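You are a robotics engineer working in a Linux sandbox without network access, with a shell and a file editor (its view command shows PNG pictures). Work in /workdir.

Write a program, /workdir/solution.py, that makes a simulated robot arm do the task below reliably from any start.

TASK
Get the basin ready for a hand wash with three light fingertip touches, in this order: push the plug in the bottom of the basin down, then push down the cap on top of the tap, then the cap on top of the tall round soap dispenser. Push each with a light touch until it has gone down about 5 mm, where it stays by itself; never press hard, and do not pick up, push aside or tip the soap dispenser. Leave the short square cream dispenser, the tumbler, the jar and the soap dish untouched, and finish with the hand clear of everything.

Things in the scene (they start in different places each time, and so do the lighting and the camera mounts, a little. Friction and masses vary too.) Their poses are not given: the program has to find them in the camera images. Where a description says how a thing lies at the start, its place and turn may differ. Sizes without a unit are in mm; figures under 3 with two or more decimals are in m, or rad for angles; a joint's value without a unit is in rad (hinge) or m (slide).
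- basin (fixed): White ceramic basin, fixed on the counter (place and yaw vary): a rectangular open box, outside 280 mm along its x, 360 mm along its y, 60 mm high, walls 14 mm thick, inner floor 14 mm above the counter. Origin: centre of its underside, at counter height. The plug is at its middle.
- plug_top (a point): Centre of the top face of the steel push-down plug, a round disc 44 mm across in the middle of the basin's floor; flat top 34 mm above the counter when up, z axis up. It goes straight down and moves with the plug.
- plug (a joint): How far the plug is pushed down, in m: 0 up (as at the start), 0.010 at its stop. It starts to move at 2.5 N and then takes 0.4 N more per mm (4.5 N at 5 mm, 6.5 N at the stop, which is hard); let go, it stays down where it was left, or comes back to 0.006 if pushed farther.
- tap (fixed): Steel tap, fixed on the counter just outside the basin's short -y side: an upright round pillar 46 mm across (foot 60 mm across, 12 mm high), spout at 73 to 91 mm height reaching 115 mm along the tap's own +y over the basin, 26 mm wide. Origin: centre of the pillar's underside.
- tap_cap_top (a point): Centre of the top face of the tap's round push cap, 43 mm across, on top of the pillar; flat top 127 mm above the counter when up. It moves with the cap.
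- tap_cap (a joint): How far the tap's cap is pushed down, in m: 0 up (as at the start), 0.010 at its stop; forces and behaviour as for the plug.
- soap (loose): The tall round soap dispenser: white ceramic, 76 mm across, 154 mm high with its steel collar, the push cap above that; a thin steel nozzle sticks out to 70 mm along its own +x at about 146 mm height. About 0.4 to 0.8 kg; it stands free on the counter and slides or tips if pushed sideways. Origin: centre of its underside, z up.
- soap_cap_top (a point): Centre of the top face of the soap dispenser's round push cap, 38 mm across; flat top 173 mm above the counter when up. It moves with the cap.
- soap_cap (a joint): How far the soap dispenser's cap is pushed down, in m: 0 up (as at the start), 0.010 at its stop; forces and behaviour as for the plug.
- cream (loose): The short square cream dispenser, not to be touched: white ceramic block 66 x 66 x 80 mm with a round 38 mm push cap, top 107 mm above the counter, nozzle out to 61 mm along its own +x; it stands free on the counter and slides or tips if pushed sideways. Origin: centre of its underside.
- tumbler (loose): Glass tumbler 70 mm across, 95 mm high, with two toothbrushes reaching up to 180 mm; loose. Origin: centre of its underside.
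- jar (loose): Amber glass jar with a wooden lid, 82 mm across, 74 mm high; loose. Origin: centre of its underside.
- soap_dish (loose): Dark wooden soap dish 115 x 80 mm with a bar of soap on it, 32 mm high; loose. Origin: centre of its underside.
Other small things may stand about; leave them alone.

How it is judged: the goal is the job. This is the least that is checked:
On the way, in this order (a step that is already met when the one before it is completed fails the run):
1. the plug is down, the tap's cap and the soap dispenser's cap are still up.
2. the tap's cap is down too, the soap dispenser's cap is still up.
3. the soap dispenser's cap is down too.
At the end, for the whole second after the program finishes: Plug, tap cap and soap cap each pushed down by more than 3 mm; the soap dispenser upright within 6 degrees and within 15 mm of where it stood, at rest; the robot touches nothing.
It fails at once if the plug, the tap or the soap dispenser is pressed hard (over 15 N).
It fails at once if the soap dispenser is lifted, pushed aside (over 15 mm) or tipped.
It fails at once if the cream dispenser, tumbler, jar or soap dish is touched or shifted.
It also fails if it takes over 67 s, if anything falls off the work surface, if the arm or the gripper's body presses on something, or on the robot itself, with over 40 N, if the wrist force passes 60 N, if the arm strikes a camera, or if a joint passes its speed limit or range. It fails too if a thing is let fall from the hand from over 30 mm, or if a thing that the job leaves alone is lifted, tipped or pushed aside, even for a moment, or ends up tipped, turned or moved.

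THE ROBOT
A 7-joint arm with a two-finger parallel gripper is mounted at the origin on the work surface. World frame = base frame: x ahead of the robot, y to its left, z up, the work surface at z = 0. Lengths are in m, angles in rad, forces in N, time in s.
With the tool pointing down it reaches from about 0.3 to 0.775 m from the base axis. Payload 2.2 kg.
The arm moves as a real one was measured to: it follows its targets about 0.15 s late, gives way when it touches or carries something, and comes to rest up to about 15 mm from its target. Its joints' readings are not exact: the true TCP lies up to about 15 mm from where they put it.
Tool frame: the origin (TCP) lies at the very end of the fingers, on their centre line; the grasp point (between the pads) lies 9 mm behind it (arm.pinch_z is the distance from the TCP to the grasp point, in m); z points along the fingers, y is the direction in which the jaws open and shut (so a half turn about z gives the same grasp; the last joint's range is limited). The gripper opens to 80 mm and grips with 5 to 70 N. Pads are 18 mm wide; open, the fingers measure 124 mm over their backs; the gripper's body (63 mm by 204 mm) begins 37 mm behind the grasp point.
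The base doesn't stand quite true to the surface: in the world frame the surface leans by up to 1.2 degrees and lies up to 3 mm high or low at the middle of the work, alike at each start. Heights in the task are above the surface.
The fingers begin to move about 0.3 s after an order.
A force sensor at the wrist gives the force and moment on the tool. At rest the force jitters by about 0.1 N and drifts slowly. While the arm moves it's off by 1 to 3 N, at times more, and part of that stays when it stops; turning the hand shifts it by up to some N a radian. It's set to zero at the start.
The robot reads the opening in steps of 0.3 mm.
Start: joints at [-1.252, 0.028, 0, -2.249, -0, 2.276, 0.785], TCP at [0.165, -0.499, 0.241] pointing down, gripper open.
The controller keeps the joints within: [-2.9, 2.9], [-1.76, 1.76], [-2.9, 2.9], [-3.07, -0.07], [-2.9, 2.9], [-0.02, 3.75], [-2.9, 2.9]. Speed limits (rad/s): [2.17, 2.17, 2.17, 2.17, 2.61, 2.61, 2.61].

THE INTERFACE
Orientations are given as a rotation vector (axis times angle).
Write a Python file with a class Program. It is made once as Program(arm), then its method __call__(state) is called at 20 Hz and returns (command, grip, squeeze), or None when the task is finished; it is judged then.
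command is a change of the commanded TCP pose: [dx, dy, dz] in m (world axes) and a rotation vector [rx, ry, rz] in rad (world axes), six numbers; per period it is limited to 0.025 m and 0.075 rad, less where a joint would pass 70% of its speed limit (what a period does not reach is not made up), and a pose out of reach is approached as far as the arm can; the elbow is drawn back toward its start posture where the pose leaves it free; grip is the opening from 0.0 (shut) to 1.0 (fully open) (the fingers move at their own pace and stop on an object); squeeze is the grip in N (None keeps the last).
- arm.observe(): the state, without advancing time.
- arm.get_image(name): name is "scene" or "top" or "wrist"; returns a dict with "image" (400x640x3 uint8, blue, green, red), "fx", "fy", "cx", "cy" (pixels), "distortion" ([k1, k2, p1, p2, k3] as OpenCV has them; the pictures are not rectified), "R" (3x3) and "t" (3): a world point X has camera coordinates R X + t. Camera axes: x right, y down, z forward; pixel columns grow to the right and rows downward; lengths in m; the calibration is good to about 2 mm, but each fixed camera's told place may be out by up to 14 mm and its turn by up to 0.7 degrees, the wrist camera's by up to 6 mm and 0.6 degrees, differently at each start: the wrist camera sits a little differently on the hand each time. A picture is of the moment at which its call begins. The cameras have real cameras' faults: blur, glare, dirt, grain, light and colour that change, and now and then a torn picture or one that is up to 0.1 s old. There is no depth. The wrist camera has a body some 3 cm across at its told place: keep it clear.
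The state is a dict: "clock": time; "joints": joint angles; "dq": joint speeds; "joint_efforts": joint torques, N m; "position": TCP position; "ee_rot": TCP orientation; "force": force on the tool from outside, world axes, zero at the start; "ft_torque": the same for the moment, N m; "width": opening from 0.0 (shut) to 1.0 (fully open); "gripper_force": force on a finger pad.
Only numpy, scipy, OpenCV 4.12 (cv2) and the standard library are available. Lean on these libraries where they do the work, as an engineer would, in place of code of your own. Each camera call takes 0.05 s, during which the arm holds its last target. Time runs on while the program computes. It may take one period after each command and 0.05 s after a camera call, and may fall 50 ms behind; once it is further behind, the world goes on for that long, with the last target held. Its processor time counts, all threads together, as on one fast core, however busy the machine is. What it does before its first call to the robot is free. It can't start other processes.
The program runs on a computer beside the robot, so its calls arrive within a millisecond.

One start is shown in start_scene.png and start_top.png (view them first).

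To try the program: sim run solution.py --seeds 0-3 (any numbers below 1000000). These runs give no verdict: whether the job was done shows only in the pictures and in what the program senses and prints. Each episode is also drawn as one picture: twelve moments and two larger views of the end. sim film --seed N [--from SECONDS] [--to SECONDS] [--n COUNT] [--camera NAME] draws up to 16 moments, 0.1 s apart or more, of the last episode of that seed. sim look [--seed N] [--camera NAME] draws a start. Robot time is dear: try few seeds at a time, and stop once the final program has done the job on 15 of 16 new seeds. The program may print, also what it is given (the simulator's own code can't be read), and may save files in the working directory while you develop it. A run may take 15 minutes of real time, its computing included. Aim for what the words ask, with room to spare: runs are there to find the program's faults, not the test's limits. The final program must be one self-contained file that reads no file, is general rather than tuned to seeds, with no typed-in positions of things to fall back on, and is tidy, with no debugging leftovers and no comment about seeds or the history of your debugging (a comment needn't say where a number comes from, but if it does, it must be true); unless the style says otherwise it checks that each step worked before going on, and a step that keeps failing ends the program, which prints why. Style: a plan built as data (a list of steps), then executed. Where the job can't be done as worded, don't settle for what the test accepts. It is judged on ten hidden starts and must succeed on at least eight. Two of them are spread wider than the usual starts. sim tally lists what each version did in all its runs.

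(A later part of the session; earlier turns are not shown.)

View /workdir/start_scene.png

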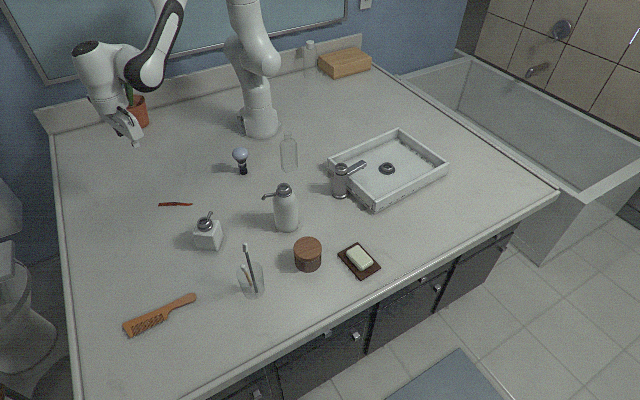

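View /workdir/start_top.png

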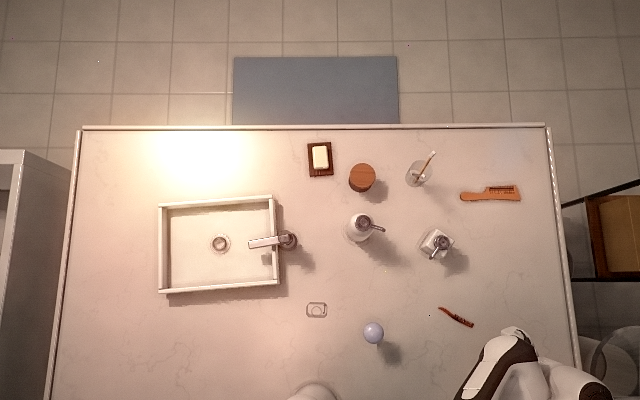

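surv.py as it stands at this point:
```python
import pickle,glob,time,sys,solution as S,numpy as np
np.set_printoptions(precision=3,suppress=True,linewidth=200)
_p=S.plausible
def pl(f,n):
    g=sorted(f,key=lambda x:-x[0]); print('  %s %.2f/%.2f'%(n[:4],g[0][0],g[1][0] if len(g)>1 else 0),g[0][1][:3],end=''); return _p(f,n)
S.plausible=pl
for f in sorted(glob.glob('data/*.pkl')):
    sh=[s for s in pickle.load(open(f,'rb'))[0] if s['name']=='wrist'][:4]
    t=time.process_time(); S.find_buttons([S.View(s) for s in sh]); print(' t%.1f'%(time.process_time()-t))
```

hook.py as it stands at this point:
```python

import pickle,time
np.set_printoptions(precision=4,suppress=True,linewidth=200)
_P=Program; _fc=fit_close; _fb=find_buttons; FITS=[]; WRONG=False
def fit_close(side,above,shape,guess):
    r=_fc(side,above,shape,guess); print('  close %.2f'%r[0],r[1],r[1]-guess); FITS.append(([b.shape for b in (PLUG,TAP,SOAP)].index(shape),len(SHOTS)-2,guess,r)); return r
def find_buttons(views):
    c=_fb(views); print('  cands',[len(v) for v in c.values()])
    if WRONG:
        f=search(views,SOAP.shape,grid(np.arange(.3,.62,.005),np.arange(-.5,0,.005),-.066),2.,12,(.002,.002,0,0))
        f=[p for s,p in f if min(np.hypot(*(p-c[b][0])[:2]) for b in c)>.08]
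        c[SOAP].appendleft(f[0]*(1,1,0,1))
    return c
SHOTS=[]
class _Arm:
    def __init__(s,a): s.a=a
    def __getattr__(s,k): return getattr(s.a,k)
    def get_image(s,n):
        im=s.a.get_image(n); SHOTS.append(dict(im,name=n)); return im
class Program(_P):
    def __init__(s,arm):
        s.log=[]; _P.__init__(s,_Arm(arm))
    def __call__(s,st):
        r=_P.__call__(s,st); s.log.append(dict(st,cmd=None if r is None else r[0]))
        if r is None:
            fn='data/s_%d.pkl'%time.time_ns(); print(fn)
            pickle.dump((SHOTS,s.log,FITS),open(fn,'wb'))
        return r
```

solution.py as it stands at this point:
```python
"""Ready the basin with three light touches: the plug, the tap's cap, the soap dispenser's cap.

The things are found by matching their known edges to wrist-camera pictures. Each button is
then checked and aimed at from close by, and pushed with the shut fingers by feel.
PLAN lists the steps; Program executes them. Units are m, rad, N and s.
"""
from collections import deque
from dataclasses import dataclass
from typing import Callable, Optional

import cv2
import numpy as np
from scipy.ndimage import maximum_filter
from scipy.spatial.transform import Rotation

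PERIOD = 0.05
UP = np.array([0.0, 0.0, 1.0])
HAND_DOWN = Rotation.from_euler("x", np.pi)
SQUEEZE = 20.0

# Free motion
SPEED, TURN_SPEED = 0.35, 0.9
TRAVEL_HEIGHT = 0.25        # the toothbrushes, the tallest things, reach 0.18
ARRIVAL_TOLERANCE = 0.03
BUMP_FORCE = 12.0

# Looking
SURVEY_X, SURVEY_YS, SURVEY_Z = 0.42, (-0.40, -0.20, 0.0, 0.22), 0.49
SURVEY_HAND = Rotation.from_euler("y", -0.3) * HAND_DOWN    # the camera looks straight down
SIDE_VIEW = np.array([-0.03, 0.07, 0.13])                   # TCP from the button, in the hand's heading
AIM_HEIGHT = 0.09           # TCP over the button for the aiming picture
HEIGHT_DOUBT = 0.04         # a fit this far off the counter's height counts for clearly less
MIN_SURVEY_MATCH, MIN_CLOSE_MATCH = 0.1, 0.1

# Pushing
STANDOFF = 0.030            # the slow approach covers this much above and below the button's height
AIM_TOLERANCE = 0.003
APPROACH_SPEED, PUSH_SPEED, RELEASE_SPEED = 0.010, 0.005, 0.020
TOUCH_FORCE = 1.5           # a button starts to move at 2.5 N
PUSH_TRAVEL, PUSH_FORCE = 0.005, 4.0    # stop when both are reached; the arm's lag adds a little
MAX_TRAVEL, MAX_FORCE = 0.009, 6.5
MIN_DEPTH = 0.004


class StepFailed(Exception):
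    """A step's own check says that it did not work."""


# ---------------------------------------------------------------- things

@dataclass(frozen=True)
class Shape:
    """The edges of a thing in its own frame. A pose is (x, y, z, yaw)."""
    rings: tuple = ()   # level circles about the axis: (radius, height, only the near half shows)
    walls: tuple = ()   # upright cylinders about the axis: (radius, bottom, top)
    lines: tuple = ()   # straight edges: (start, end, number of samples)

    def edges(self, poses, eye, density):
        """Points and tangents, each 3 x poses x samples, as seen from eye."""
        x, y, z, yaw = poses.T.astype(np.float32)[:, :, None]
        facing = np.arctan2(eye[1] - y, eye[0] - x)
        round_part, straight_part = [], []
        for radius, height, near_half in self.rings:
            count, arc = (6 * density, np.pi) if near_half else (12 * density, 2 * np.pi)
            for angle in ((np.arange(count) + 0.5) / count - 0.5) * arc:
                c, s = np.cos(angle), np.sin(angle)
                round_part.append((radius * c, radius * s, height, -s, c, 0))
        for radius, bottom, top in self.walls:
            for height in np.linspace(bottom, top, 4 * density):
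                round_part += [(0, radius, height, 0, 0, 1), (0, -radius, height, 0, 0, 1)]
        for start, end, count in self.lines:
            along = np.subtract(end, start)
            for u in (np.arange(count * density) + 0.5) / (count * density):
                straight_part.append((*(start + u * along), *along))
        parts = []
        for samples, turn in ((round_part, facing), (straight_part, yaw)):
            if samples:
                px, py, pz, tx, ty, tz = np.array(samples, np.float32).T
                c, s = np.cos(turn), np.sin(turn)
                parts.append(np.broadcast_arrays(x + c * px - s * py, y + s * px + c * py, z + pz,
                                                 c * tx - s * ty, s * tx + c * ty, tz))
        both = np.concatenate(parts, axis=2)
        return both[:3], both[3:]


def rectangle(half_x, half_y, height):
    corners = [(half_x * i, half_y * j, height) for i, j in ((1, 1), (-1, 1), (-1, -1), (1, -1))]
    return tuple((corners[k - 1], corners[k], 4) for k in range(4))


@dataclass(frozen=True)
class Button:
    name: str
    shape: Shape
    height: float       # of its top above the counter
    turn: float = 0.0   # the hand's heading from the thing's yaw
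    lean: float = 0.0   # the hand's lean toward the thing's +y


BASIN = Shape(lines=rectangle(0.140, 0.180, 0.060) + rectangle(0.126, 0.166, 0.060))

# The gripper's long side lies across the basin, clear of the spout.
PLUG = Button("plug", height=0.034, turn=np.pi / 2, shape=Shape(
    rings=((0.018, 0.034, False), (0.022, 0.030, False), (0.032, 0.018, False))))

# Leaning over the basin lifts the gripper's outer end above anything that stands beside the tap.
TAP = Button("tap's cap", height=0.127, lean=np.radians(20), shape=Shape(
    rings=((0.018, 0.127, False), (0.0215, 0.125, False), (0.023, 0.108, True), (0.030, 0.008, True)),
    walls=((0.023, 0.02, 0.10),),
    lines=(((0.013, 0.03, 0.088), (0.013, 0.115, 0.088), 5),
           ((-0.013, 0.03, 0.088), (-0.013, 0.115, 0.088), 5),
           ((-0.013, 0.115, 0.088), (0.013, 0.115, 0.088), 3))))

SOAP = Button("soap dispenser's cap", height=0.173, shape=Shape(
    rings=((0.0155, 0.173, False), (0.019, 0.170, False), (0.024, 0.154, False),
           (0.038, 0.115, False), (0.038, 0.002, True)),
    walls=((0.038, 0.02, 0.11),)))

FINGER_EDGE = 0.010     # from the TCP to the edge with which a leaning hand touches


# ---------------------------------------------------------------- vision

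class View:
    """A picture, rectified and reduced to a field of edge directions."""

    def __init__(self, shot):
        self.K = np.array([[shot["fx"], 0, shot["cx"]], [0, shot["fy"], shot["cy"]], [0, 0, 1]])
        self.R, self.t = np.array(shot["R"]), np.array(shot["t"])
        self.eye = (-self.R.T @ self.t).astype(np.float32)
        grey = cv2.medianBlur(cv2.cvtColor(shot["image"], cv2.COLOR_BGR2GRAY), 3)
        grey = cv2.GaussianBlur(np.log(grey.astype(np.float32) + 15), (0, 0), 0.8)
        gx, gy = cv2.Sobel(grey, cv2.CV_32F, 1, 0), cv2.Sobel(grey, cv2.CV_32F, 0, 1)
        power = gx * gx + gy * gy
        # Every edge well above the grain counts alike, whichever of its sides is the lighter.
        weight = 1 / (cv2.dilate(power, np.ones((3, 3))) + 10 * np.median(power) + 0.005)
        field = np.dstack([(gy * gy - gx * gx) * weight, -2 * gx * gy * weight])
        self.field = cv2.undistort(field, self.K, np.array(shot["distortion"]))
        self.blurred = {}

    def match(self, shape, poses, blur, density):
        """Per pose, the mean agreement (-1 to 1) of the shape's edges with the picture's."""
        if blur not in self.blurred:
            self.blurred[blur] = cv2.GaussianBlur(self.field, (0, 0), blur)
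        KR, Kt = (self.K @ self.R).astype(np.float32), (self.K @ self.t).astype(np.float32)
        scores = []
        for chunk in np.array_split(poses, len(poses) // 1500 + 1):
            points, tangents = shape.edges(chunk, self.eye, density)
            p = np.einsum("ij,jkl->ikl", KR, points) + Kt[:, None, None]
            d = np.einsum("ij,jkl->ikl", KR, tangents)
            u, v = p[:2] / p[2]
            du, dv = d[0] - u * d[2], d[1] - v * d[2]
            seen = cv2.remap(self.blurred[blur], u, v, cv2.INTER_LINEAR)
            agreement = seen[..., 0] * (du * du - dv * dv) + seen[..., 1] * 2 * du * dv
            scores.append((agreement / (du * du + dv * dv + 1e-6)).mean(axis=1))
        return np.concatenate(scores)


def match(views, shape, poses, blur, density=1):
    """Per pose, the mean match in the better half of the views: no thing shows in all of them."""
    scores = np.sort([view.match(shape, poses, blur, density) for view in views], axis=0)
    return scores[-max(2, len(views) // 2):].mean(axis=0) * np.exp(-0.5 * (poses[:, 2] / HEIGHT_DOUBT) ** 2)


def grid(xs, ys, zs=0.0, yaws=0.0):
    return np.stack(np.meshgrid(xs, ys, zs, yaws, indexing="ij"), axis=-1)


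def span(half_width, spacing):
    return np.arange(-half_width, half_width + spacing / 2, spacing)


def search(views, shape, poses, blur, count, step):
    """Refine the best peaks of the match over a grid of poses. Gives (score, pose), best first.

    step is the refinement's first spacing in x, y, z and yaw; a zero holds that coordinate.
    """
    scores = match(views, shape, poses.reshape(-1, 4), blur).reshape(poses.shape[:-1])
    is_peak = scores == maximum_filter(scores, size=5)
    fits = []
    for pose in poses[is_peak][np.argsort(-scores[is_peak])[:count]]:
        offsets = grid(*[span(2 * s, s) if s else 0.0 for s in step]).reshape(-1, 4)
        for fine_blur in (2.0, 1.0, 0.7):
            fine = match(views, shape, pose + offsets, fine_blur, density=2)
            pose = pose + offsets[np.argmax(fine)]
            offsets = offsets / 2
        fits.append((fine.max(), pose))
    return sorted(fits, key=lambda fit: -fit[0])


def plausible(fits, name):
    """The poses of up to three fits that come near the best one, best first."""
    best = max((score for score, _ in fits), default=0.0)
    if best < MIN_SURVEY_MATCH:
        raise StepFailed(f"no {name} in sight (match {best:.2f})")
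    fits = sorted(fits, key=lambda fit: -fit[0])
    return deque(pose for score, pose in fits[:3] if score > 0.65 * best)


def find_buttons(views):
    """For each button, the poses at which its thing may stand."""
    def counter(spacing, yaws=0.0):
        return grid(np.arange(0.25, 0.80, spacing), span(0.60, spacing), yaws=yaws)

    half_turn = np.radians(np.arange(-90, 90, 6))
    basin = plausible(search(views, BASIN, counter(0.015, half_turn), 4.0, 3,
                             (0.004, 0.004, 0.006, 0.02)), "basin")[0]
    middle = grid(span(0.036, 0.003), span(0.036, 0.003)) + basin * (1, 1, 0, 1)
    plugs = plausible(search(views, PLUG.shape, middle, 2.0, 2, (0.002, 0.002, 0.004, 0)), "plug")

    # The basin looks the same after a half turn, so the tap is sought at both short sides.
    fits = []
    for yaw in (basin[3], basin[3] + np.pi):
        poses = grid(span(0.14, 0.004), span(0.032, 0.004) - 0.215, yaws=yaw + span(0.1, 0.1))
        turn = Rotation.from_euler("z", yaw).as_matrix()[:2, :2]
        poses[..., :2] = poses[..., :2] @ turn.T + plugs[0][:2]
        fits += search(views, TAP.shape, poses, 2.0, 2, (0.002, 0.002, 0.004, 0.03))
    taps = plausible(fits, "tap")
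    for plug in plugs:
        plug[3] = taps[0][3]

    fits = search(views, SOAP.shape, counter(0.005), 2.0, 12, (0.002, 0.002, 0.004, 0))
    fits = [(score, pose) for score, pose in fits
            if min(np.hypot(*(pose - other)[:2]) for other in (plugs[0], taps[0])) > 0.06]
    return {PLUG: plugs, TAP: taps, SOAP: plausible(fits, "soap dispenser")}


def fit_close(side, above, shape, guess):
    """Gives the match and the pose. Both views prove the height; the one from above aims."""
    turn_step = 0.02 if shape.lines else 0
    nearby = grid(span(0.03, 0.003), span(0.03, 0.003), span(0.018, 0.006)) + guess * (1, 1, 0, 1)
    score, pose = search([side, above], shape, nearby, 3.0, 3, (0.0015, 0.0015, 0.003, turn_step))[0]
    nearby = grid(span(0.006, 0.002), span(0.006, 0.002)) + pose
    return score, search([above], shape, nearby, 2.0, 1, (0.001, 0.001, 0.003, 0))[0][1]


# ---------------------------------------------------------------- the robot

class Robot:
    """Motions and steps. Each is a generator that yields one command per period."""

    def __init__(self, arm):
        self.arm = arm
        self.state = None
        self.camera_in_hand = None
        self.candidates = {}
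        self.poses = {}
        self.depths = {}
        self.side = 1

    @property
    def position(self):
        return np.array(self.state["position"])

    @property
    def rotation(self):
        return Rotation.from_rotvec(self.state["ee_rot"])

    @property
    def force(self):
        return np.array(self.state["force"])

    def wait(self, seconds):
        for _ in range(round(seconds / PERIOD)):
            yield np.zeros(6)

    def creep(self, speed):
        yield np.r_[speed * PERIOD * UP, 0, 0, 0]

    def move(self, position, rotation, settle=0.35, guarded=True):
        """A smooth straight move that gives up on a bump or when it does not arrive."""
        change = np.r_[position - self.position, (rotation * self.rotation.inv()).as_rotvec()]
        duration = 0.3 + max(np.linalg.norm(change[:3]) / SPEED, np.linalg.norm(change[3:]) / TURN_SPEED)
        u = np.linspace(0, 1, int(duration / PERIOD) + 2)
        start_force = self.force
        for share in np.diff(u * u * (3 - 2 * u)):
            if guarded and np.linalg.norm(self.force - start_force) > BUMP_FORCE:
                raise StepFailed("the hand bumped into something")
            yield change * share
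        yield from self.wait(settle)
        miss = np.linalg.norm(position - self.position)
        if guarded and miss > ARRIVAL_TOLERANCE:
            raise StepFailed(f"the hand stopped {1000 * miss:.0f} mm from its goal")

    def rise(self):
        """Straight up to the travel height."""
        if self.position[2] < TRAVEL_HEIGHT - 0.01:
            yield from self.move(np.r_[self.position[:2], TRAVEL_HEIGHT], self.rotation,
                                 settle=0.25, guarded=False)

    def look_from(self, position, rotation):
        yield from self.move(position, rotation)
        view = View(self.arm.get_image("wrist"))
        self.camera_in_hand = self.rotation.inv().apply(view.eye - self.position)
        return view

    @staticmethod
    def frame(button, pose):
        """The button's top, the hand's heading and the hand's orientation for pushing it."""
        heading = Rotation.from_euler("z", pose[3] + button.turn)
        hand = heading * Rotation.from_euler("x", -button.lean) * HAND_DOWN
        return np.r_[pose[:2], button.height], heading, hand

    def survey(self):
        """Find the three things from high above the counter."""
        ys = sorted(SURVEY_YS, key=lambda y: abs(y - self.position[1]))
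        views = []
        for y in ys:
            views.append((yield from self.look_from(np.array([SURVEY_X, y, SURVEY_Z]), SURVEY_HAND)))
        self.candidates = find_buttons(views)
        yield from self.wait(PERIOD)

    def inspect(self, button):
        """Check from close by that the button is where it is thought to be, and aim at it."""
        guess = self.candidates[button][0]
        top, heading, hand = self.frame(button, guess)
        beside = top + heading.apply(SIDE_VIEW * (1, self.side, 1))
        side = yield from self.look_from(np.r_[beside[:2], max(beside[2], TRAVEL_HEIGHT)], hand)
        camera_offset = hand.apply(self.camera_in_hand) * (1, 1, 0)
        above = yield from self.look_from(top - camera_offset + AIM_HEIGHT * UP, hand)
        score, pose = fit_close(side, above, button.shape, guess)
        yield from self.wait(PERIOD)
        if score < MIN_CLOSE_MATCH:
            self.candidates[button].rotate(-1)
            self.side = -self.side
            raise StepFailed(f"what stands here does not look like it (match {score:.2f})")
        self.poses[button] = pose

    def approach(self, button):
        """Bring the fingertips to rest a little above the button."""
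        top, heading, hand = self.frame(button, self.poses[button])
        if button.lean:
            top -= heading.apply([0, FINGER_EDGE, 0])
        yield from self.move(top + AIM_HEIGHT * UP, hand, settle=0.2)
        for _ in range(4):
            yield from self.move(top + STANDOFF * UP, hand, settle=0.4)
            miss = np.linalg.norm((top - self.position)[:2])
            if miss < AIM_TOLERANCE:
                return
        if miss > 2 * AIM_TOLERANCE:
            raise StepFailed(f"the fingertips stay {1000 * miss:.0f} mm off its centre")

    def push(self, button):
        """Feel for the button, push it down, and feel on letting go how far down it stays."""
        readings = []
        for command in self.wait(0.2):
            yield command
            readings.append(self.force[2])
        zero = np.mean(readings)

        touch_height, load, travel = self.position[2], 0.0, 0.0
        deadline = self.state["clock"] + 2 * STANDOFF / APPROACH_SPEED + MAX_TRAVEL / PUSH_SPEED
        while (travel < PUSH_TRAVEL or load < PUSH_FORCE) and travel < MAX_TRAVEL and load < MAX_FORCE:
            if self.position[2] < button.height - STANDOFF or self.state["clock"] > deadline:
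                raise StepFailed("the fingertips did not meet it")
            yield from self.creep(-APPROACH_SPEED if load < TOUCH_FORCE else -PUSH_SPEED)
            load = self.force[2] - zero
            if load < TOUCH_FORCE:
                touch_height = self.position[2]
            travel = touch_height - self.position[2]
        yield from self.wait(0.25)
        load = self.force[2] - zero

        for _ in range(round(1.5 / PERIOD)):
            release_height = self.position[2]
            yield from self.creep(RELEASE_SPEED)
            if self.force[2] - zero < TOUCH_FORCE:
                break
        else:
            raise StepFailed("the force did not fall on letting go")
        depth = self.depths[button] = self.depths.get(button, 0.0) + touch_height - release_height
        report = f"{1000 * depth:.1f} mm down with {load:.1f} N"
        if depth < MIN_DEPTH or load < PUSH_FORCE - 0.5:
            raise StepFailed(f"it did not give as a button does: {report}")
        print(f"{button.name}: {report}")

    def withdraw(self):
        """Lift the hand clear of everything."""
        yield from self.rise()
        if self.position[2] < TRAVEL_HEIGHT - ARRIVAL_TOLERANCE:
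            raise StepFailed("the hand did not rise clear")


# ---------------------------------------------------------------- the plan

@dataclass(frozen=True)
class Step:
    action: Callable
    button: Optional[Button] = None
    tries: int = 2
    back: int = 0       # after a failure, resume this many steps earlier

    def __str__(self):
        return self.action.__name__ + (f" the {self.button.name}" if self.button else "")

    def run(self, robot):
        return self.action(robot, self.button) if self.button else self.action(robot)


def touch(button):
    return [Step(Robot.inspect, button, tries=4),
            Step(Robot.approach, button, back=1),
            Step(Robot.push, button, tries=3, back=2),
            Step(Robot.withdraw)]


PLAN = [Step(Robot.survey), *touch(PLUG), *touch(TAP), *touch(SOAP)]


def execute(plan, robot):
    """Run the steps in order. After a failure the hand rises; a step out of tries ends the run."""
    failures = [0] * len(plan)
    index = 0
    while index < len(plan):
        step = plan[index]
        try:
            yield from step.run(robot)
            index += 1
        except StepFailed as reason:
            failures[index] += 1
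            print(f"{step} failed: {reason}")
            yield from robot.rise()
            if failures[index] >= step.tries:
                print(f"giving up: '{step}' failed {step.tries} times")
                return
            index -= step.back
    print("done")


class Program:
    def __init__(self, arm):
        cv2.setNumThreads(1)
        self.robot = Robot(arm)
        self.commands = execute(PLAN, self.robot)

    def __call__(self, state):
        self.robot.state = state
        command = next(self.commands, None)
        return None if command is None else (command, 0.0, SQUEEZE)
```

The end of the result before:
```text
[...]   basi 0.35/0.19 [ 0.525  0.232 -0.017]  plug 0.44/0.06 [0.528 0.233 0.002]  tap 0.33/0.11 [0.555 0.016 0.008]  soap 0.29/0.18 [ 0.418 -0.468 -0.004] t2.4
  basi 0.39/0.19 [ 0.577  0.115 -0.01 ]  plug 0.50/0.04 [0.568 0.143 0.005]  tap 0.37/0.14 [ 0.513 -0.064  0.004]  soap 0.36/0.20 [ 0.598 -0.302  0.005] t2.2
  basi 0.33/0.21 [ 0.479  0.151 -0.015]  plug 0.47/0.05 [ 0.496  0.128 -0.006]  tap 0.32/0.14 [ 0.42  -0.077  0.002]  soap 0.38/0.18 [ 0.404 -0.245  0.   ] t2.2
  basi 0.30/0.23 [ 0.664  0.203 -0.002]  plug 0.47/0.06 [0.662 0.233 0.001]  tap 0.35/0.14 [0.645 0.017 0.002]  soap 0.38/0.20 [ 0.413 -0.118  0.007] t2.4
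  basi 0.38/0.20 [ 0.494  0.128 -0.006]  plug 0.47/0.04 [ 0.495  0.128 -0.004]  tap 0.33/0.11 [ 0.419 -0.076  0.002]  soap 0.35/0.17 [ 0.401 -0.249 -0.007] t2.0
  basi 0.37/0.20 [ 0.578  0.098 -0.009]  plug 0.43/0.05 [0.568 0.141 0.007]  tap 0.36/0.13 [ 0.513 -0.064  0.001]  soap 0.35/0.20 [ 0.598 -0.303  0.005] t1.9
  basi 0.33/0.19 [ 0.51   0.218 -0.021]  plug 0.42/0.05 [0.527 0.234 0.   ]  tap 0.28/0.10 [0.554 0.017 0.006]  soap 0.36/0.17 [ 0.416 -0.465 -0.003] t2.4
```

```bash
cd /workdir; python3 - <<'E'
s=open('solution.py').read()
a=s.index("    def counter(spacing"); b=s.index("    # The basin looks the same")
s=s[:a]+'''    counter = grid(np.arange(0.25, 0.80, 0.005), span(0.60, 0.005))

    # The plug is the disc that has the basin's rim around it.
    fits = []
    for disc_score, disc in search(views, PLUG.shape, counter, 2.0, 8, (0.002, 0.002, 0.004, 0)):
        turned = disc + grid(0.0, 0.0, yaws=span(np.pi / 2, 0.03))
        rim_score, rim = search(views, BASIN, turned, 2.0, 1, (0, 0, 0, 0.01))[0]
        fits.append(((disc_score + rim_score) / 2, np.r_[disc[:3], rim[3]]))
    plugs = plausible(fits, "plug")

'''+s[b:]
s=s.replace("for yaw in (basin[3], basin[3] + np.pi)","for yaw in (plugs[0][3], plugs[0][3] + np.pi)").replace("counter(0.005)","counter")
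open('solution.py','w').write(s)
E
python3 surv.py; cat solution.py hook.py | sed 's/WRONG=False/WRONG=True/' > dev.py; sim run dev.py --seeds 1,3,5,7
```

```text
  plug 0.41/0.15 [ 0.526  0.211 -0.003]  tap 0.33/0.14 [ 0.55  -0.003  0.005]  soap 0.33/0.18 [ 0.557 -0.339  0.006] t1.8
  plug 0.42/0.18 [ 0.523  0.328 -0.001]  tap 0.36/0.14 [0.645 0.147 0.   ]  soap 0.30/0.19 [ 0.33  -0.289 -0.003] t1.7
  plug 0.35/0.15 [0.528 0.233 0.002]  tap 0.33/0.11 [0.555 0.016 0.008]  soap 0.29/0.18 [ 0.418 -0.468 -0.004] t1.5
  plug 0.39/0.16 [0.568 0.143 0.005]  tap 0.37/0.14 [ 0.514 -0.064  0.003]  soap 0.36/0.20 [ 0.598 -0.302  0.005] t1.6
  plug 0.40/0.17 [ 0.496  0.128 -0.006]  tap 0.32/0.14 [ 0.42  -0.076  0.003]  soap 0.38/0.18 [ 0.404 -0.245  0.   ] t1.5
  plug 0.37/0.15 [0.662 0.233 0.001]  tap 0.35/0.14 [0.644 0.017 0.002]  soap 0.38/0.20 [ 0.413 -0.118  0.007] t1.6
  plug 0.42/0.14 [ 0.495  0.128 -0.004]  tap 0.33/0.11 [ 0.419 -0.076  0.002]  soap 0.35/0.17 [ 0.401 -0.249 -0.007] t1.5
  plug 0.41/0.18 [0.569 0.145 0.   ]  tap 0.36/0.13 [ 0.514 -0.064  0.004]  soap 0.35/0.20 [ 0.598 -0.303  0.005] t1.5
  plug 0.33/0.15 [0.527 0.234 0.   ]  tap 0.28/0.08 [0.553 0.017 0.006]  soap 0.36/0.17 [ 0.416 -0.465 -0.003] t1.6
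seed 1: stopped at 67.00 s: out of time (67.0 s, 1.11 s of it while the program computed)
  peaks (forces smoothed over 0.04 s; joint_speed as a share of its limit): {'wrist_N': 4.4, 'joint_speed': 0.48}
  printed:
      cands [1, 1, 1]
      close 0.43 [ 0.5705  0.2661 -0.0067 -0.1808] [ 0.0035  0.0016 -0.0047  0.    ]
    plug: 5.6 mm down with 4.3 N
      close 0.29 [ 0.5279  0.0561 -0.0067 -0.1758] [ 0.0071  0.0015 -0.0057  0.005 ]
    tap's cap: 5.4 mm down with 4.3 N
      close 0.15 [ 0.4503 -0.3271 -0.018   0.    ] [ 0.0032  0.0069 -0.018   0.    ]
    push the soap dispenser's cap failed: the fingertips did not meet it
      close 0.16 [ 0.4473 -0.3284 -0.0135  0.    ] [ 0.0002  0.0056 -0.0135  0.    ]
    push the soap dispenser's cap failed: the fingertips did not meet it
      close 0.16 [ 0.4524 -0.3287 -0.0195  0.    ] [ 0.0054  0.0053 -0.0195  0.    ]
seed 3: stopped at 67.00 s: out of time (67.0 s, 0.78 s of it while the program computed)
  peaks (forces smoothed over 0.04 s; joint_speed as a share of its limit): {'wrist_N': 4.82, 'joint_speed': 0.49}
  printed:
      cands [1, 1, 1]
      close 0.38 [0.5438 0.1443 0.006  0.0342] [0.0042 0.0068 0.006  0.    ]
    plug: 5.7 mm down with 4.5 N
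      close 0.31 [ 0.5463 -0.0749  0.0053  0.0492] [0.0091 0.004  0.0023 0.015 ]
    tap's cap: 5.6 mm down with 4.5 N
      close 0.19 [ 0.5024 -0.1854  0.0113  0.    ] [-0.0056  0.0026  0.0113  0.    ]
    push the soap dispenser's cap failed: the fingertips did not meet it
      close 0.19 [ 0.5073 -0.1895 -0.0045  0.    ] [-0.0008 -0.0015 -0.0045  0.    ]
    push the soap dispenser's cap failed: the fingertips did not meet it
      close 0.19 [ 0.5073 -0.1877 -0.0022  0.    ] [-0.0007  0.0003 -0.0022  0.    ]
    push the soap dispenser's cap failed: the fingertips did not meet it
seed 5: ran (67.1 s, 0.95 s of it while the program computed)
  peaks (forces smoothed over 0.04 s; joint_speed as a share of its limit): {'wrist_N': 4.4, 'joint_speed': 0.51}
  printed:
      cands [1, 1, 2]
      close 0.35 [ 0.588   0.1518 -0.0007 -0.4783] [0.0015 0.0113 0.0043 0.    ]
    plug: 5.5 mm down with 4.4 N
      close 0.29 [ 0.4908 -0.0518  0.0015 -0.4983] [ 0.0004  0.0007 -0.0005 -0.02  ]
    tap's cap: 5.6 mm down with 4.4 N
      close 0.13 [ 0.4833 -0.201  -0.015   0.    ] [ 0.0008 -0.002  -0.015   0.    ]
    push the soap dispenser's cap failed: the fingertips did not meet it
      close 0.14 [ 0.4876 -0.2002 -0.006   0.    ] [ 0.0051 -0.0013 -0.006   0.    ]
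    push the soap dispenser's cap failed: the fingertips did not meet it
      close 0.14 [ 0.4878 -0.2002 -0.0075  0.    ] [ 0.0052 -0.0013 -0.0075  0.    ]
    push the soap dispenser's cap failed: the fingertips did not meet it
    giving up: 'push the soap dispenser's cap' failed 3 times
    data/s_1799219853521079450.pkl
seed 7: stopped at 67.00 s: out of time (67.0 s, 0.99 s of it while the program computed)
  peaks (forces smoothed over 0.04 s; joint_speed as a share of its limit): {'wrist_N': 4.41, 'joint_speed': 0.46}
  printed:
      cands [1, 1, 1]
      close 0.37 [0.6551 0.2714 0.0045 0.1367] [0.0056 0.0069 0.0085 0.    ]
    plug: 5.4 mm down with 4.4 N
      close 0.29 [ 0.6614  0.0552 -0.0052  0.1367] [ 0.008   0.0057 -0.0042  0.    ]
    tap's cap: 5.4 mm down with 4.4 N
      close 0.14 [ 0.4655 -0.3784 -0.0165  0.    ] [ 0.007   0.0061 -0.0165  0.    ]
    push the soap dispenser's cap failed: the fingertips did not meet it
      close 0.14 [ 0.4658 -0.3759 -0.009   0.    ] [ 0.0072  0.0086 -0.009   0.    ]
    push the soap dispenser's cap failed: the fingertips did not meet it
      close 0.14 [ 0.4641 -0.3784 -0.0128  0.    ] [ 0.0056  0.0061 -0.0128  0.    ]
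seed 1 drawn, picture: /workdir/pics/film_14_1.png
seed 3 drawn, picture: /workdir/pics/film_14_3.png
seed 5 drawn, picture: /workdir/pics/film_14_5.png
seed 7 drawn, picture: /workdir/pics/film_14_7.png
4 run
```

```bash
cd /workdir; cat > dec.py <<'E'
import pickle,glob,numpy as np
from solution import *
np.set_printoptions(precision=3,suppress=True,linewidth=200)
def top(h): return Shape(rings=((0.0155,h,False),(0.019,h-.003,False),(0.024,h-.019,False)))
def t(V,g,l):
    print(l,[(round(float(r[0]),2),r[1][2].round(3)) for r in [fit_close(*V,sh,g) for sh in (SOAP.shape,top(.173),top(.107))]])
for f in sorted(glob.glob('data/r_*')):
    S,L,M,F=pickle.load(open(f,'rb')); t([View(s) for s in S[10:12]],F[2],'soap')
for f in sorted(glob.glob('data/s_*')):
    S,L,F=pickle.load(open(f,'rb'))
    for k,i,g,r in F:
        if k==2: t([View(s) for s in S[i:i+2]],g,f[-10:])
E
python3 dec.py; python3 - <<'E'
import pickle,glob,numpy as np
np.set_printoptions(precision=1,suppress=True,linewidth=200)
S,L,F=pickle.load(open(sorted(glob.glob('/workdir/data/s_*'))[0],'rb'))
for s in L[:680:8]: print('%.1f'%s['clock'],s['position']*1e3,s['force'],s['cmd'][:3]*2e4)
E
```

View /workdir/pics/film_14_3.png

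```text
soap [(0.3, np.float64(-0.01)), (0.29, np.float64(-0.009)), (0.16, np.float64(0.02))]
soap [(0.27, np.float64(-0.006)), (0.34, np.float64(-0.004)), (0.21, np.float64(-0.002))]
soap [(0.33, np.float64(-0.004)), (0.38, np.float64(0.0)), (0.19, np.float64(0.01))]
079450.pkl [(0.13, np.float64(-0.015)), (0.16, np.float64(0.004)), (0.33, np.float64(0.008))]
079450.pkl [(0.14, np.float64(-0.006)), (0.17, np.float64(0.011)), (0.32, np.float64(0.001))]
079450.pkl [(0.14, np.float64(-0.007)), (0.17, np.float64(0.001)), (0.33, np.float64(0.0))]
0.0 [ 164.5 -498.5  239.5] [0. 0. 0.] [12.3  4.7 12. ]
0.4 [ 177.  -497.7  247.3] [-1.3 -0.5 -0.5] [161.   62.1 157.8]
0.8 [ 246.9 -473.8  315.8] [-0.1  1.1 -0.9] [218.2  84.1 213.9]
1.2 [ 331.9 -437.1  402.1] [-1.3  1.2  0.6] [183.9  70.9 180.3]
1.6 [ 397.  -406.3  472.3] [ 0.4  1.1 -0.4] [58.  22.4 56.9]
2.0 [ 418.9 -402.5  488.2] [-0.1 -0.4 -0. ] [0. 0. 0.]
2.5 [ 424.1 -392.6  488.1] [-0.7 -2.8  0.3] [  1.9 311.9   3.6]
2.9 [ 434.3 -269.3  495.9] [ 0.   0.3 -0.1] [  1.3 211.6   2.4]
3.2 [ 420.5 -196.   494.6] [-0.5  0.6  0.4] [0. 0. 0.]
3.7 [ 421.3 -190.9  493.1] [-0.3 -1.4 -0.1] [  2.1 280.5  -4.9]
4.1 [428.1 -76.4 492.4] [-0.8  0.1 -0. ] [  1.8 247.8  -4.3]
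4.5 [421.    5.2 490.4] [-0.5  1.2 -0.2] [0. 0. 0.]
5.0 [420.1   4.6 490.3] [-0.7 -1.4 -0.3] [ -0.3 249.5  -0.3]
5.3 [416.4 107.5 486.2] [ 0.1  1.2 -1.3] [ -0.4 310.8  -0.3]
5.8 [413.1 213.2 487.1] [-0.3  2.2 -0. ] [0. 0. 0.]
7.2 [418.5 218.6 486.9] [-0.3 -0.1 -0.2] [ 15.4 -12.1 -39.6]
7.5 [426.2 211.3 469.9] [-1.7 -0.2  1.2] [  72.   -56.8 -185.3]
8.0 [456.3 186.2 392.5] [ 0.4 -0.3 -0.2] [  85.5  -67.4 -220. ]
8.3 [486.3 160.3 304.4] [ 0.4 -0.3 -0.5] [  55.8  -44.  -143.7]
8.8 [507.4 147.2 252.7] [ 1.1 -0.8 -0.6] [0. 0. 0.]
9.2 [511.5 148.8 250.5] [-0.  -0.4 -0. ] [  64.8  -75.4 -124.7]
9.6 [531.6 115.5 205.3] [-0.3 -1.2  1.5] [ 111.1 -129.1 -213.7]
10.0 [572.2  71.2 123.9] [ 0.2 -1.2 -1. ] [0. 0. 0.]
10.4 [579.2  71.4 122.8] [ 0.  -0.6 -0.1] [ 16.9 153.4   2.3]
10.8 [582.1 131.1 129.3] [0.  0.2 0.1] [ 4.1 37.4  0.6]
11.2 [588.2 153.8 125.1] [ 0.2 -0.5  0.4] [   3.9  -16.5 -169.6]
11.7 [580.5 145.5  72.4] [ 0.5 -0.6 -0.6] [0. 0. 0.]
12.1 [589.  146.8  62.3] [ 0.1 -0.4  0.1] [-2.6 14.3  5.2]
12.4 [590.9 151.5  63.4] [ 0.1 -0.5 -0.1] [0. 0. 0.]
12.8 [591.  152.8  63.3] [-0.  -0.6  0.1] [-11.5  -4.    2.8]
13.2 [589.5 152.1  61.4] [-0.1 -0.5 -0.2] [0. 0. 0.]
13.7 [589.1 151.9  62.5] [ 0.  -0.6 -0.2] [0. 0. 0.]
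14.1 [588.3 151.6  61.6] [ 0.1 -0.6 -0.2] [ -0.  -0. -10.]
14.4 [586.7 151.1  59.9] [ 0.  -0.5 -0.1] [ -0.  -0. -10.]
14.8 [585.3 150.6  57.9] [-0.  -0.6  0.2] [ -0.  -0. -10.]
15.2 [584.9 150.5  53.7] [-0.4 -0.5  0.1] [ -0.  -0. -10.]
15.7 [584.5 150.3  49.8] [ 0.1 -0.7 -0. ] [ -0.  -0. -10.]
16.1 [584.1 150.2  45.8] [-0.1 -0.5 -0. ] [ -0.  -0. -10.]
16.4 [583.7 150.1  41.9] [ 0.3 -0.6 -0. ] [ -0.  -0. -10.]
16.9 [583.5 150.   40.1] [-0.7 -0.7  2.3] [-0. -0. -5.]
17.2 [583.4 150.   38.9] [-0.4 -0.6  3.1] [-0. -0. -5.]
17.6 [583.4 150.1  37.6] [-0.7 -0.6  3.2] [-0. -0. -5.]
18.1 [583.4 150.1  36.2] [-0.2 -0.4  3.9] [-0. -0. -5.]
18.4 [583.4 150.1  34.9] [-0.4 -0.6  4.4] [0. 0. 0.]
18.9 [583.4 150.1  34.8] [-1.2 -0.7  4. ] [ 0.  0. 20.]
19.2 [585.1 150.5  36.2] [-0.  -0.7 -0.3] [  0.    0.  203.8]
19.6 [599.7 154.4 115.1] [ 0.5  0.9 -1.4] [  0.    0.  324.2]
20.1 [590.8 151.9 244.3] [-0.6 -0.8  1.7] [0. 0. 0.]
20.4 [587.8 151.1 254.2] [ 0.  -0.5 -0.2] [-20.1 -27.9   0.2]
20.9 [586.2 140.8 251.2] [ 0.6 -0.1  0. ] [-52.3 -72.5   0.4]
21.2 [565.9 111.3 251.2] [0.8 0.1 1.5] [-65.4 -90.7   0.5]
21.6 [538.8  74.4 251.3] [-0.3 -0.5  0.3] [-59.4 -82.5   0.4]
22.1 [514.8  43.2 251.7] [-0.1 -0.2  0.5] [-34.4 -47.7   0.3]
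22.4 [502.   25.5 251.9] [-0.4 -0.2 -0. ] [0. 0. 0.]
22.9 [501.2  24.  251.9] [0.  0.2 0.1] [-116.4 -118.4  -43.8]
23.3 [455.4 -27.5 234.1] [-1.6  0.5 -1. ] [-148.9 -151.4  -56. ]
23.7 [400.4 -74.1 219.5] [-1.3 -0.6 -0.5] [0. 0. 0.]
24.1 [402.8 -71.3 221.7] [-0.8 -0.9 -0.5] [223.1  27.3 -11.4]
24.6 [469.6 -63.2 224.4] [0.6 0.2 0. ] [0. 0. 0.]
24.9 [485.5 -63.7 211.3] [0.5 0.1 1.6] [   4.6    7.3 -172.7]
25.4 [483.  -62.1 155.3] [ 0.3  0.1 -1.9] [0. 0. 0.]
25.8 [487.4 -61.9 156.2] [-0.2 -0.  -0.1] [0. 0. 0.]
26.1 [487.4 -61.9 156.2] [-0.1 -0.1  0.1] [ -0.  -0. -10.]
26.6 [486.9 -62.  154.9] [ 0.2  0.  -0. ] [ -0.  -0. -10.]
26.9 [486.3 -61.9 150.8] [0.1 0.1 0.2] [ -0.  -0. -10.]
27.4 [486.5 -61.7 146.8] [-0.   0.1 -0.1] [ -0.  -0. -10.]
27.8 [486.6 -61.5 142.8] [-0.  -0.2  0.2] [ -0.  -0. -10.]
28.1 [486.8 -61.3 138.8] [-0.1 -0.1  0. ] [ -0.  -0. -10.]
28.6 [486.8 -61.3 137.6] [-0.7  0.1  2.2] [-0. -0. -5.]
28.9 [486.8 -61.2 136.2] [-0.7 -0.4  2.7] [-0. -0. -5.]
29.4 [486.8 -61.2 134.8] [-0.9 -0.6  3.4] [-0. -0. -5.]
29.8 [486.8 -61.1 133.3] [-1.1 -0.8  4. ] [-0. -0. -5.]
30.1 [486.8 -61.1 132.5] [-0.9 -0.9  4.3] [ 0.  0. 20.]
30.6 [486.9 -61.1 132.7] [-0.9 -0.7  1.7] [ 0.  0. 20.]
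30.9 [494.5 -61.9 153.6] [-0.4 -0.3 -1.6] [  0.    0.  263.5]
31.4 [492.7 -62.5 254.7] [ 0.2 -0.2  2. ] [0. 0. 0.]
31.8 [490.2 -62.8 253.7] [ 0.4  0.5 -0.5] [-46.  -80.1  54.4]
32.1 [ 473.8 -100.2  276.1] [ 0.5 -1.1 -0.5] [-50.7 -88.1  59.9]
32.5 [ 451.3 -130.4  299.5] [-0.6 -0.9  0.5] [0. 0. 0.]
33.0 [ 449.9 -128.6  299.8] [-0.  0. -0.] [ -45.9 -132.9  -52.5]
33.4 [ 428.5 -182.7  280.7] [-0.7 -1.8  0.2] [ -45.9 -132.9  -52.5]
33.8 [ 414.  -222.2  263.4] [-0.5 -1.2  0.3] [0. 0. 0.]
34.2 [ 418.9 -217.5  264.4] [-0.9 -0.7  0.2] [184.   50.6  -1.9]
34.6 [ 476.8 -199.5  264. ] [ 1.1  0.3 -0.1] [0. 0. 0.]
35.0 [ 481.8 -202.3  253.4] [-0.6 -0.2  1.4] [   2.    -1.1 -156. ]
```

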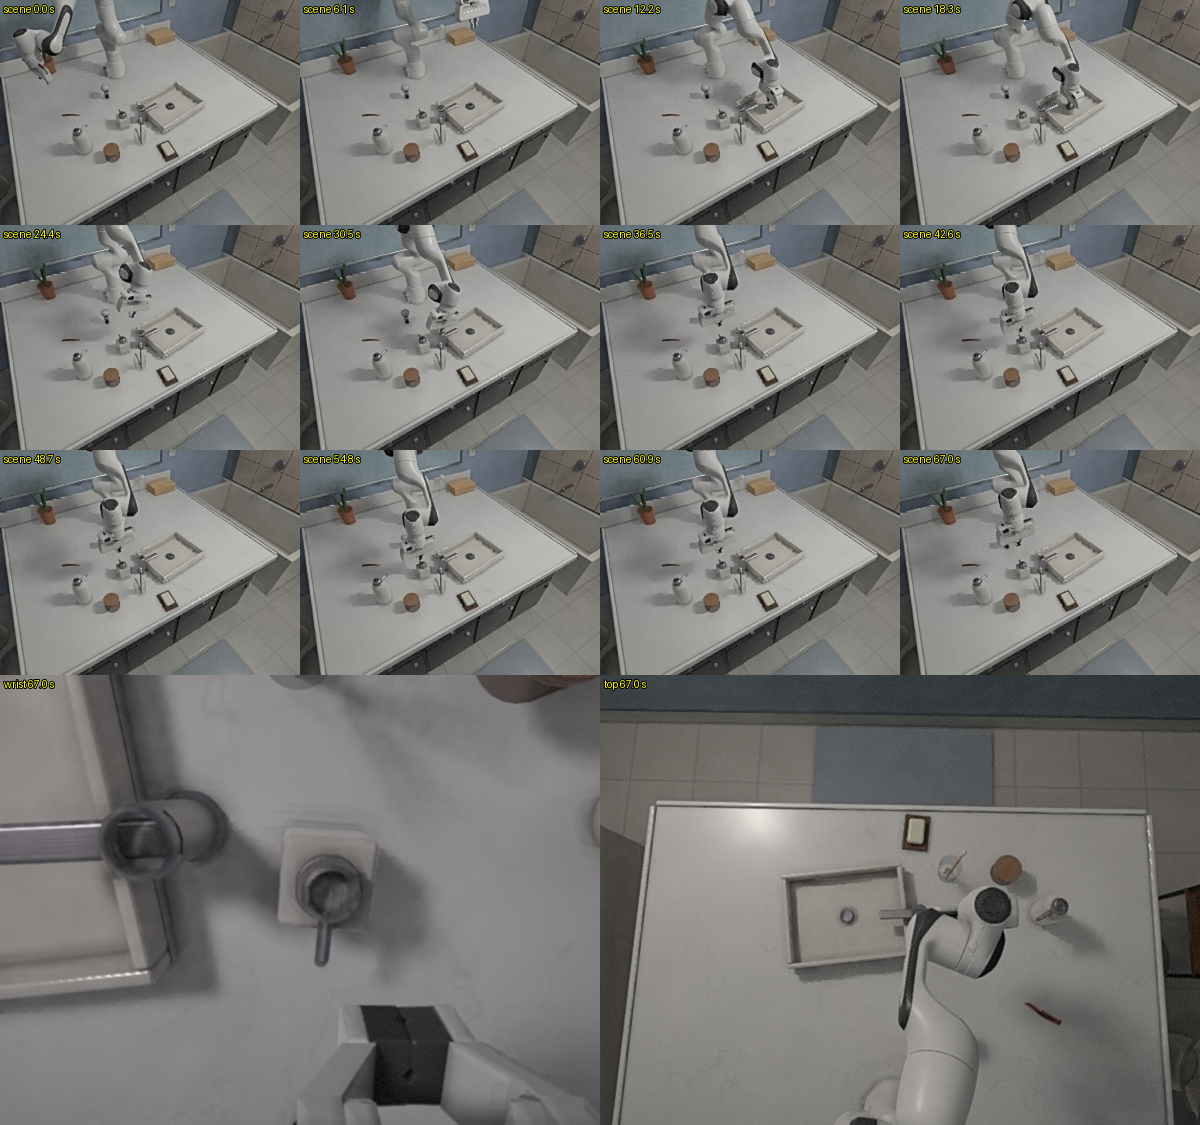

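```bash
cd /workdir; python3 - <<'E'
s=open('solution.py').read()
def R(a,b):
    global s
    assert s.count(a)==1,a
    s=s.replace(a,b)
R("""lean toward the thing's +y
""","""lean toward the thing's +y
    lookalike: Optional[Shape] = None   # must match worse than the shape itself
""")
R('''SOAP = Button("soap dispenser's cap", height=0.173, shape=Shape(''','''CREAM = Shape(rings=((0.0155, 0.107, False), (0.019, 0.104, False), (0.024, 0.088, False)))

SOAP = Button("soap dispenser's cap", height=0.173, lookalike=CREAM, shape=Shape(''')
R("MIN_CLOSE_MATCH = 0.1, 0.1","MIN_CLOSE_MATCH = 0.10, 0.13")
R('''        yield from self.wait(PERIOD)
        if score < MIN_CLOSE_MATCH:
''','''        rival = fit_close(side, above, button.lookalike, guess)[0] if button.lookalike else 0.0
        yield from self.wait(PERIOD)
        if score < max(MIN_CLOSE_MATCH, rival):
''')
R("self.poses[button] = pose\n","""top, heading, hand = self.frame(button, pose)
        self.aim = top - heading.apply([0, FINGER_EDGE if button.lean else 0, 0])
        self.hand = hand
""")
R("        self.poses = {}\n","        self.aim = self.hand = None     # TCP position and orientation for the coming push\n")
a=s.index("        top, heading, hand = self.frame(button, self.poses"); b=s.index("    def push(")
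s=s[:a]+'''        yield from self.move(self.aim + AIM_HEIGHT * UP, self.hand, settle=0.2)
        for _ in range(4):
            yield from self.move(self.aim + STANDOFF * UP, self.hand)
            miss = np.linalg.norm((self.aim - self.position)[:2])
            if miss < AIM_TOLERANCE:
                return
        raise StepFailed(f"the fingertips stay {1000 * miss:.0f} mm off its centre")

'''+s[b:]
R("AIM_TOLERANCE = 0.003\n","AIM_TOLERANCE = 0.007       # the slow approach steers the rest away\nSTEER_GAIN, STEER_DEADBAND = 0.08, 0.001\n")
R('''    def creep(self, speed):
        yield np.r_[speed * PERIOD * UP, 0, 0, 0]
''','''    def creep(self, speed, steer=False):
        """One period of slow vertical motion, if asked steering toward the aim."""
        miss = (self.aim - self.position)[:2] if steer else np.zeros(2)
        sideways = STEER_GAIN * (miss - np.clip(miss, -STEER_DEADBAND, STEER_DEADBAND))
        yield np.r_[sideways, speed * PERIOD, 0, 0, 0]
''')
R('''                raise StepFailed("the fingertips did not meet it")
            yield from self.creep(-APPROACH_SPEED if load < TOUCH_FORCE else -PUSH_SPEED)
''','''                self.candidates[button].rotate(-1)
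                raise StepFailed("the fingertips did not meet it")
            free = load < TOUCH_FORCE
            yield from self.creep(-APPROACH_SPEED if free else -PUSH_SPEED, steer=free)
''')
open('solution.py','w').write(s)
h=open('hook.py').read()
h=h.replace("(PLUG,TAP,SOAP)].index","(PLUG,TAP,SOAP)].__add__([CREAM]).index").replace("if r is None:","if r is None or (st['clock']>66.5 and not hasattr(s,'d')):\n            s.d=1")
open('hook.py','w').write(h)
E
cat solution.py hook.py | sed 's/WRONG=False/WRONG=True/' > dev.py; sim run dev.py --seeds 3,7; cat solution.py hook.py > dev.py; sim run dev.py --seeds 8,12,13,14
```

```text
seed 3: ran (44.98 s, 0.78 s of it while the program computed)
  peaks (forces smoothed over 0.04 s; joint_speed as a share of its limit): {'wrist_N': 4.83, 'joint_speed': 0.63}
  printed:
      cands [1, 1, 1]
      close 0.38 [0.5438 0.1443 0.006  0.0342] [0.0042 0.0068 0.006  0.    ]
    plug: 5.5 mm down with 4.6 N
      close 0.31 [ 0.5463 -0.0749  0.0053  0.0492] [0.0091 0.004  0.0023 0.015 ]
    tap's cap: 5.6 mm down with 4.4 N
      close 0.19 [ 0.5024 -0.1854  0.0113  0.    ] [-0.0056  0.0026  0.0113  0.    ]
      close 0.34 [ 0.5098 -0.1912 -0.0007  0.    ] [ 0.0018 -0.0033 -0.0007  0.    ]
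    inspect the soap dispenser's cap failed: what stands here does not look like it (match 0.19)
      close 0.33 [ 0.5561 -0.4532  0.006   0.    ] [ 0.0076  0.0002 -0.001   0.    ]
      close 0.18 [ 0.5524 -0.4595  0.0105  0.    ] [ 0.0039 -0.006   0.0035  0.    ]
    soap dispenser's cap: 5.4 mm down with 4.2 N
    done
    data/s_1799219965500551130.pkl
seed 7: ran (44.99 s, 0.99 s of it while the program computed)
  peaks (forces smoothed over 0.04 s; joint_speed as a share of its limit): {'wrist_N': 4.55, 'joint_speed': 0.46}
  printed:
      cands [1, 1, 1]
      close 0.37 [0.6551 0.2714 0.0045 0.1367] [0.0056 0.0069 0.0085 0.    ]
    plug: 5.6 mm down with 4.2 N
      close 0.29 [ 0.6614  0.0552 -0.0052  0.1367] [ 0.008   0.0057 -0.0042  0.    ]
    tap's cap: 5.5 mm down with 4.1 N
      close 0.13 [ 0.4214 -0.4005 -0.003   0.    ] [-0.0371 -0.016  -0.003   0.    ]
      close 0.34 [ 0.4671 -0.3782  0.      0.    ] [0.0086 0.0063 0.     0.    ]
    inspect the soap dispenser's cap failed: what stands here does not look like it (match 0.13)
      close 0.30 [ 0.4298 -0.2466  0.0023  0.    ] [ 0.0063  0.0029 -0.0057  0.    ]
      close 0.20 [ 0.4266 -0.2492  0.0075  0.    ] [ 0.0031  0.0003 -0.0005  0.    ]
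    soap dispenser's cap: 5.7 mm down with 4.3 N
    done
    data/s_1799219962713704393.pkl
seed 3 drawn, picture: /workdir/pics/film_16_3.png
seed 7 drawn, picture: /workdir/pics/film_16_7.png
2 run
seed 8: ran (43.47 s, 0.92 s of it while the program computed)
  peaks (forces smoothed over 0.04 s; joint_speed as a share of its limit): {'wrist_N': 4.57, 'joint_speed': 0.48}
  printed:
      cands [1, 1, 2]
      close 0.37 [0.5239 0.334  0.006  0.4492] [0.0009 0.0055 0.01   0.    ]
    plug: 5.5 mm down with 4.4 N
      close 0.30 [0.6471 0.1564 0.0053 0.4842] [0.0025 0.0092 0.0073 0.035 ]
    tap's cap: 5.5 mm down with 4.1 N
      close 0.30 [ 0.3386 -0.2886  0.006   0.    ] [ 0.0081 -0.0021  0.007   0.    ]
      close 0.19 [ 0.3501 -0.2871  0.003   0.    ] [ 0.0196 -0.0006  0.004   0.    ]
    soap dispenser's cap: 5.6 mm down with 4.3 N
    done
    data/s_1799220022540967862.pkl
seed 12: ran (41.11 s, 0.76 s of it while the program computed)
  peaks (forces smoothed over 0.04 s; joint_speed as a share of its limit): {'wrist_N': 4.56, 'joint_speed': 0.44}
  printed:
      cands [1, 1, 1]
      close 0.35 [ 0.4721  0.238   0.0068 -0.0333] [0.0006 0.004  0.0048 0.    ]
    plug: 5.7 mm down with 4.6 N
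      close 0.29 [ 0.5018  0.0177 -0.0045 -0.0333] [ 0.0079  0.0016 -0.0115 -0.    ]
    tap's cap: 5.5 mm down with 4.5 N
      close 0.31 [ 0.4358 -0.1019  0.0083  0.    ] [0.0063 0.0011 0.0053 0.    ]
      close 0.15 [ 0.4316 -0.096   0.0038  0.    ] [0.0021 0.007  0.0008 0.    ]
    soap dispenser's cap: 5.6 mm down with 4.3 N
    done
    data/s_1799220016471536661.pkl
seed 13: ran (42.05 s, 0.55 s of it while the program computed)
  peaks (forces smoothed over 0.04 s; joint_speed as a share of its limit): {'wrist_N': 4.86, 'joint_speed': 0.48}
  printed:
      cands [1, 1, 3]
      close 0.34 [ 0.4808  0.2023 -0.009   0.0192] [ 0.0037  0.0053 -0.01    0.    ]
    plug: 5.7 mm down with 4.3 N
      close 0.29 [ 0.4786 -0.0135  0.0068  0.0342] [0.005  0.0082 0.0008 0.015 ]
    tap's cap: 5.6 mm down with 4.8 N
      close 0.28 [ 0.524  -0.4516  0.0075  0.    ] [ 0.007   0.0019 -0.0025  0.    ]
      close 0.19 [ 0.5248 -0.468   0.0083  0.    ] [ 0.0077 -0.0145 -0.0017  0.    ]
    soap dispenser's cap: 5.5 mm down with 4.2 N
    done
    data/s_1799220021383235193.pkl
seed 14: ran (41.72 s, 0.87 s of it while the program computed)
  peaks (forces smoothed over 0.04 s; joint_speed as a share of its limit): {'wrist_N': 4.72, 'joint_speed': 0.45}
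  printed:
      cands [1, 1, 1]
      close 0.40 [0.5585 0.2664 0.0045 0.0542] [0.0045 0.0044 0.0035 0.    ]
    plug: 5.5 mm down with 4.4 N
      close 0.30 [0.5672 0.0495 0.0053 0.0442] [ 0.0044  0.003   0.0043 -0.01  ]
    tap's cap: 5.5 mm down with 4.2 N
      close 0.31 [ 0.5429 -0.1414  0.0053  0.    ] [0.0039 0.0021 0.0023 0.    ]
      close 0.15 [ 0.5478 -0.1382  0.003   0.    ] [0.0088 0.0053 0.     0.    ]
    soap dispenser's cap: 5.8 mm down with 4.1 N
    done
    data/s_1799220019801758227.pkl
seed 8 drawn, picture: /workdir/pics/film_20_8.png
seed 12 drawn, picture: /workdir/pics/film_20_12.png
seed 13 drawn, picture: /workdir/pics/film_20_13.png
seed 14 drawn, picture: /workdir/pics/film_20_14.png
4 run
```

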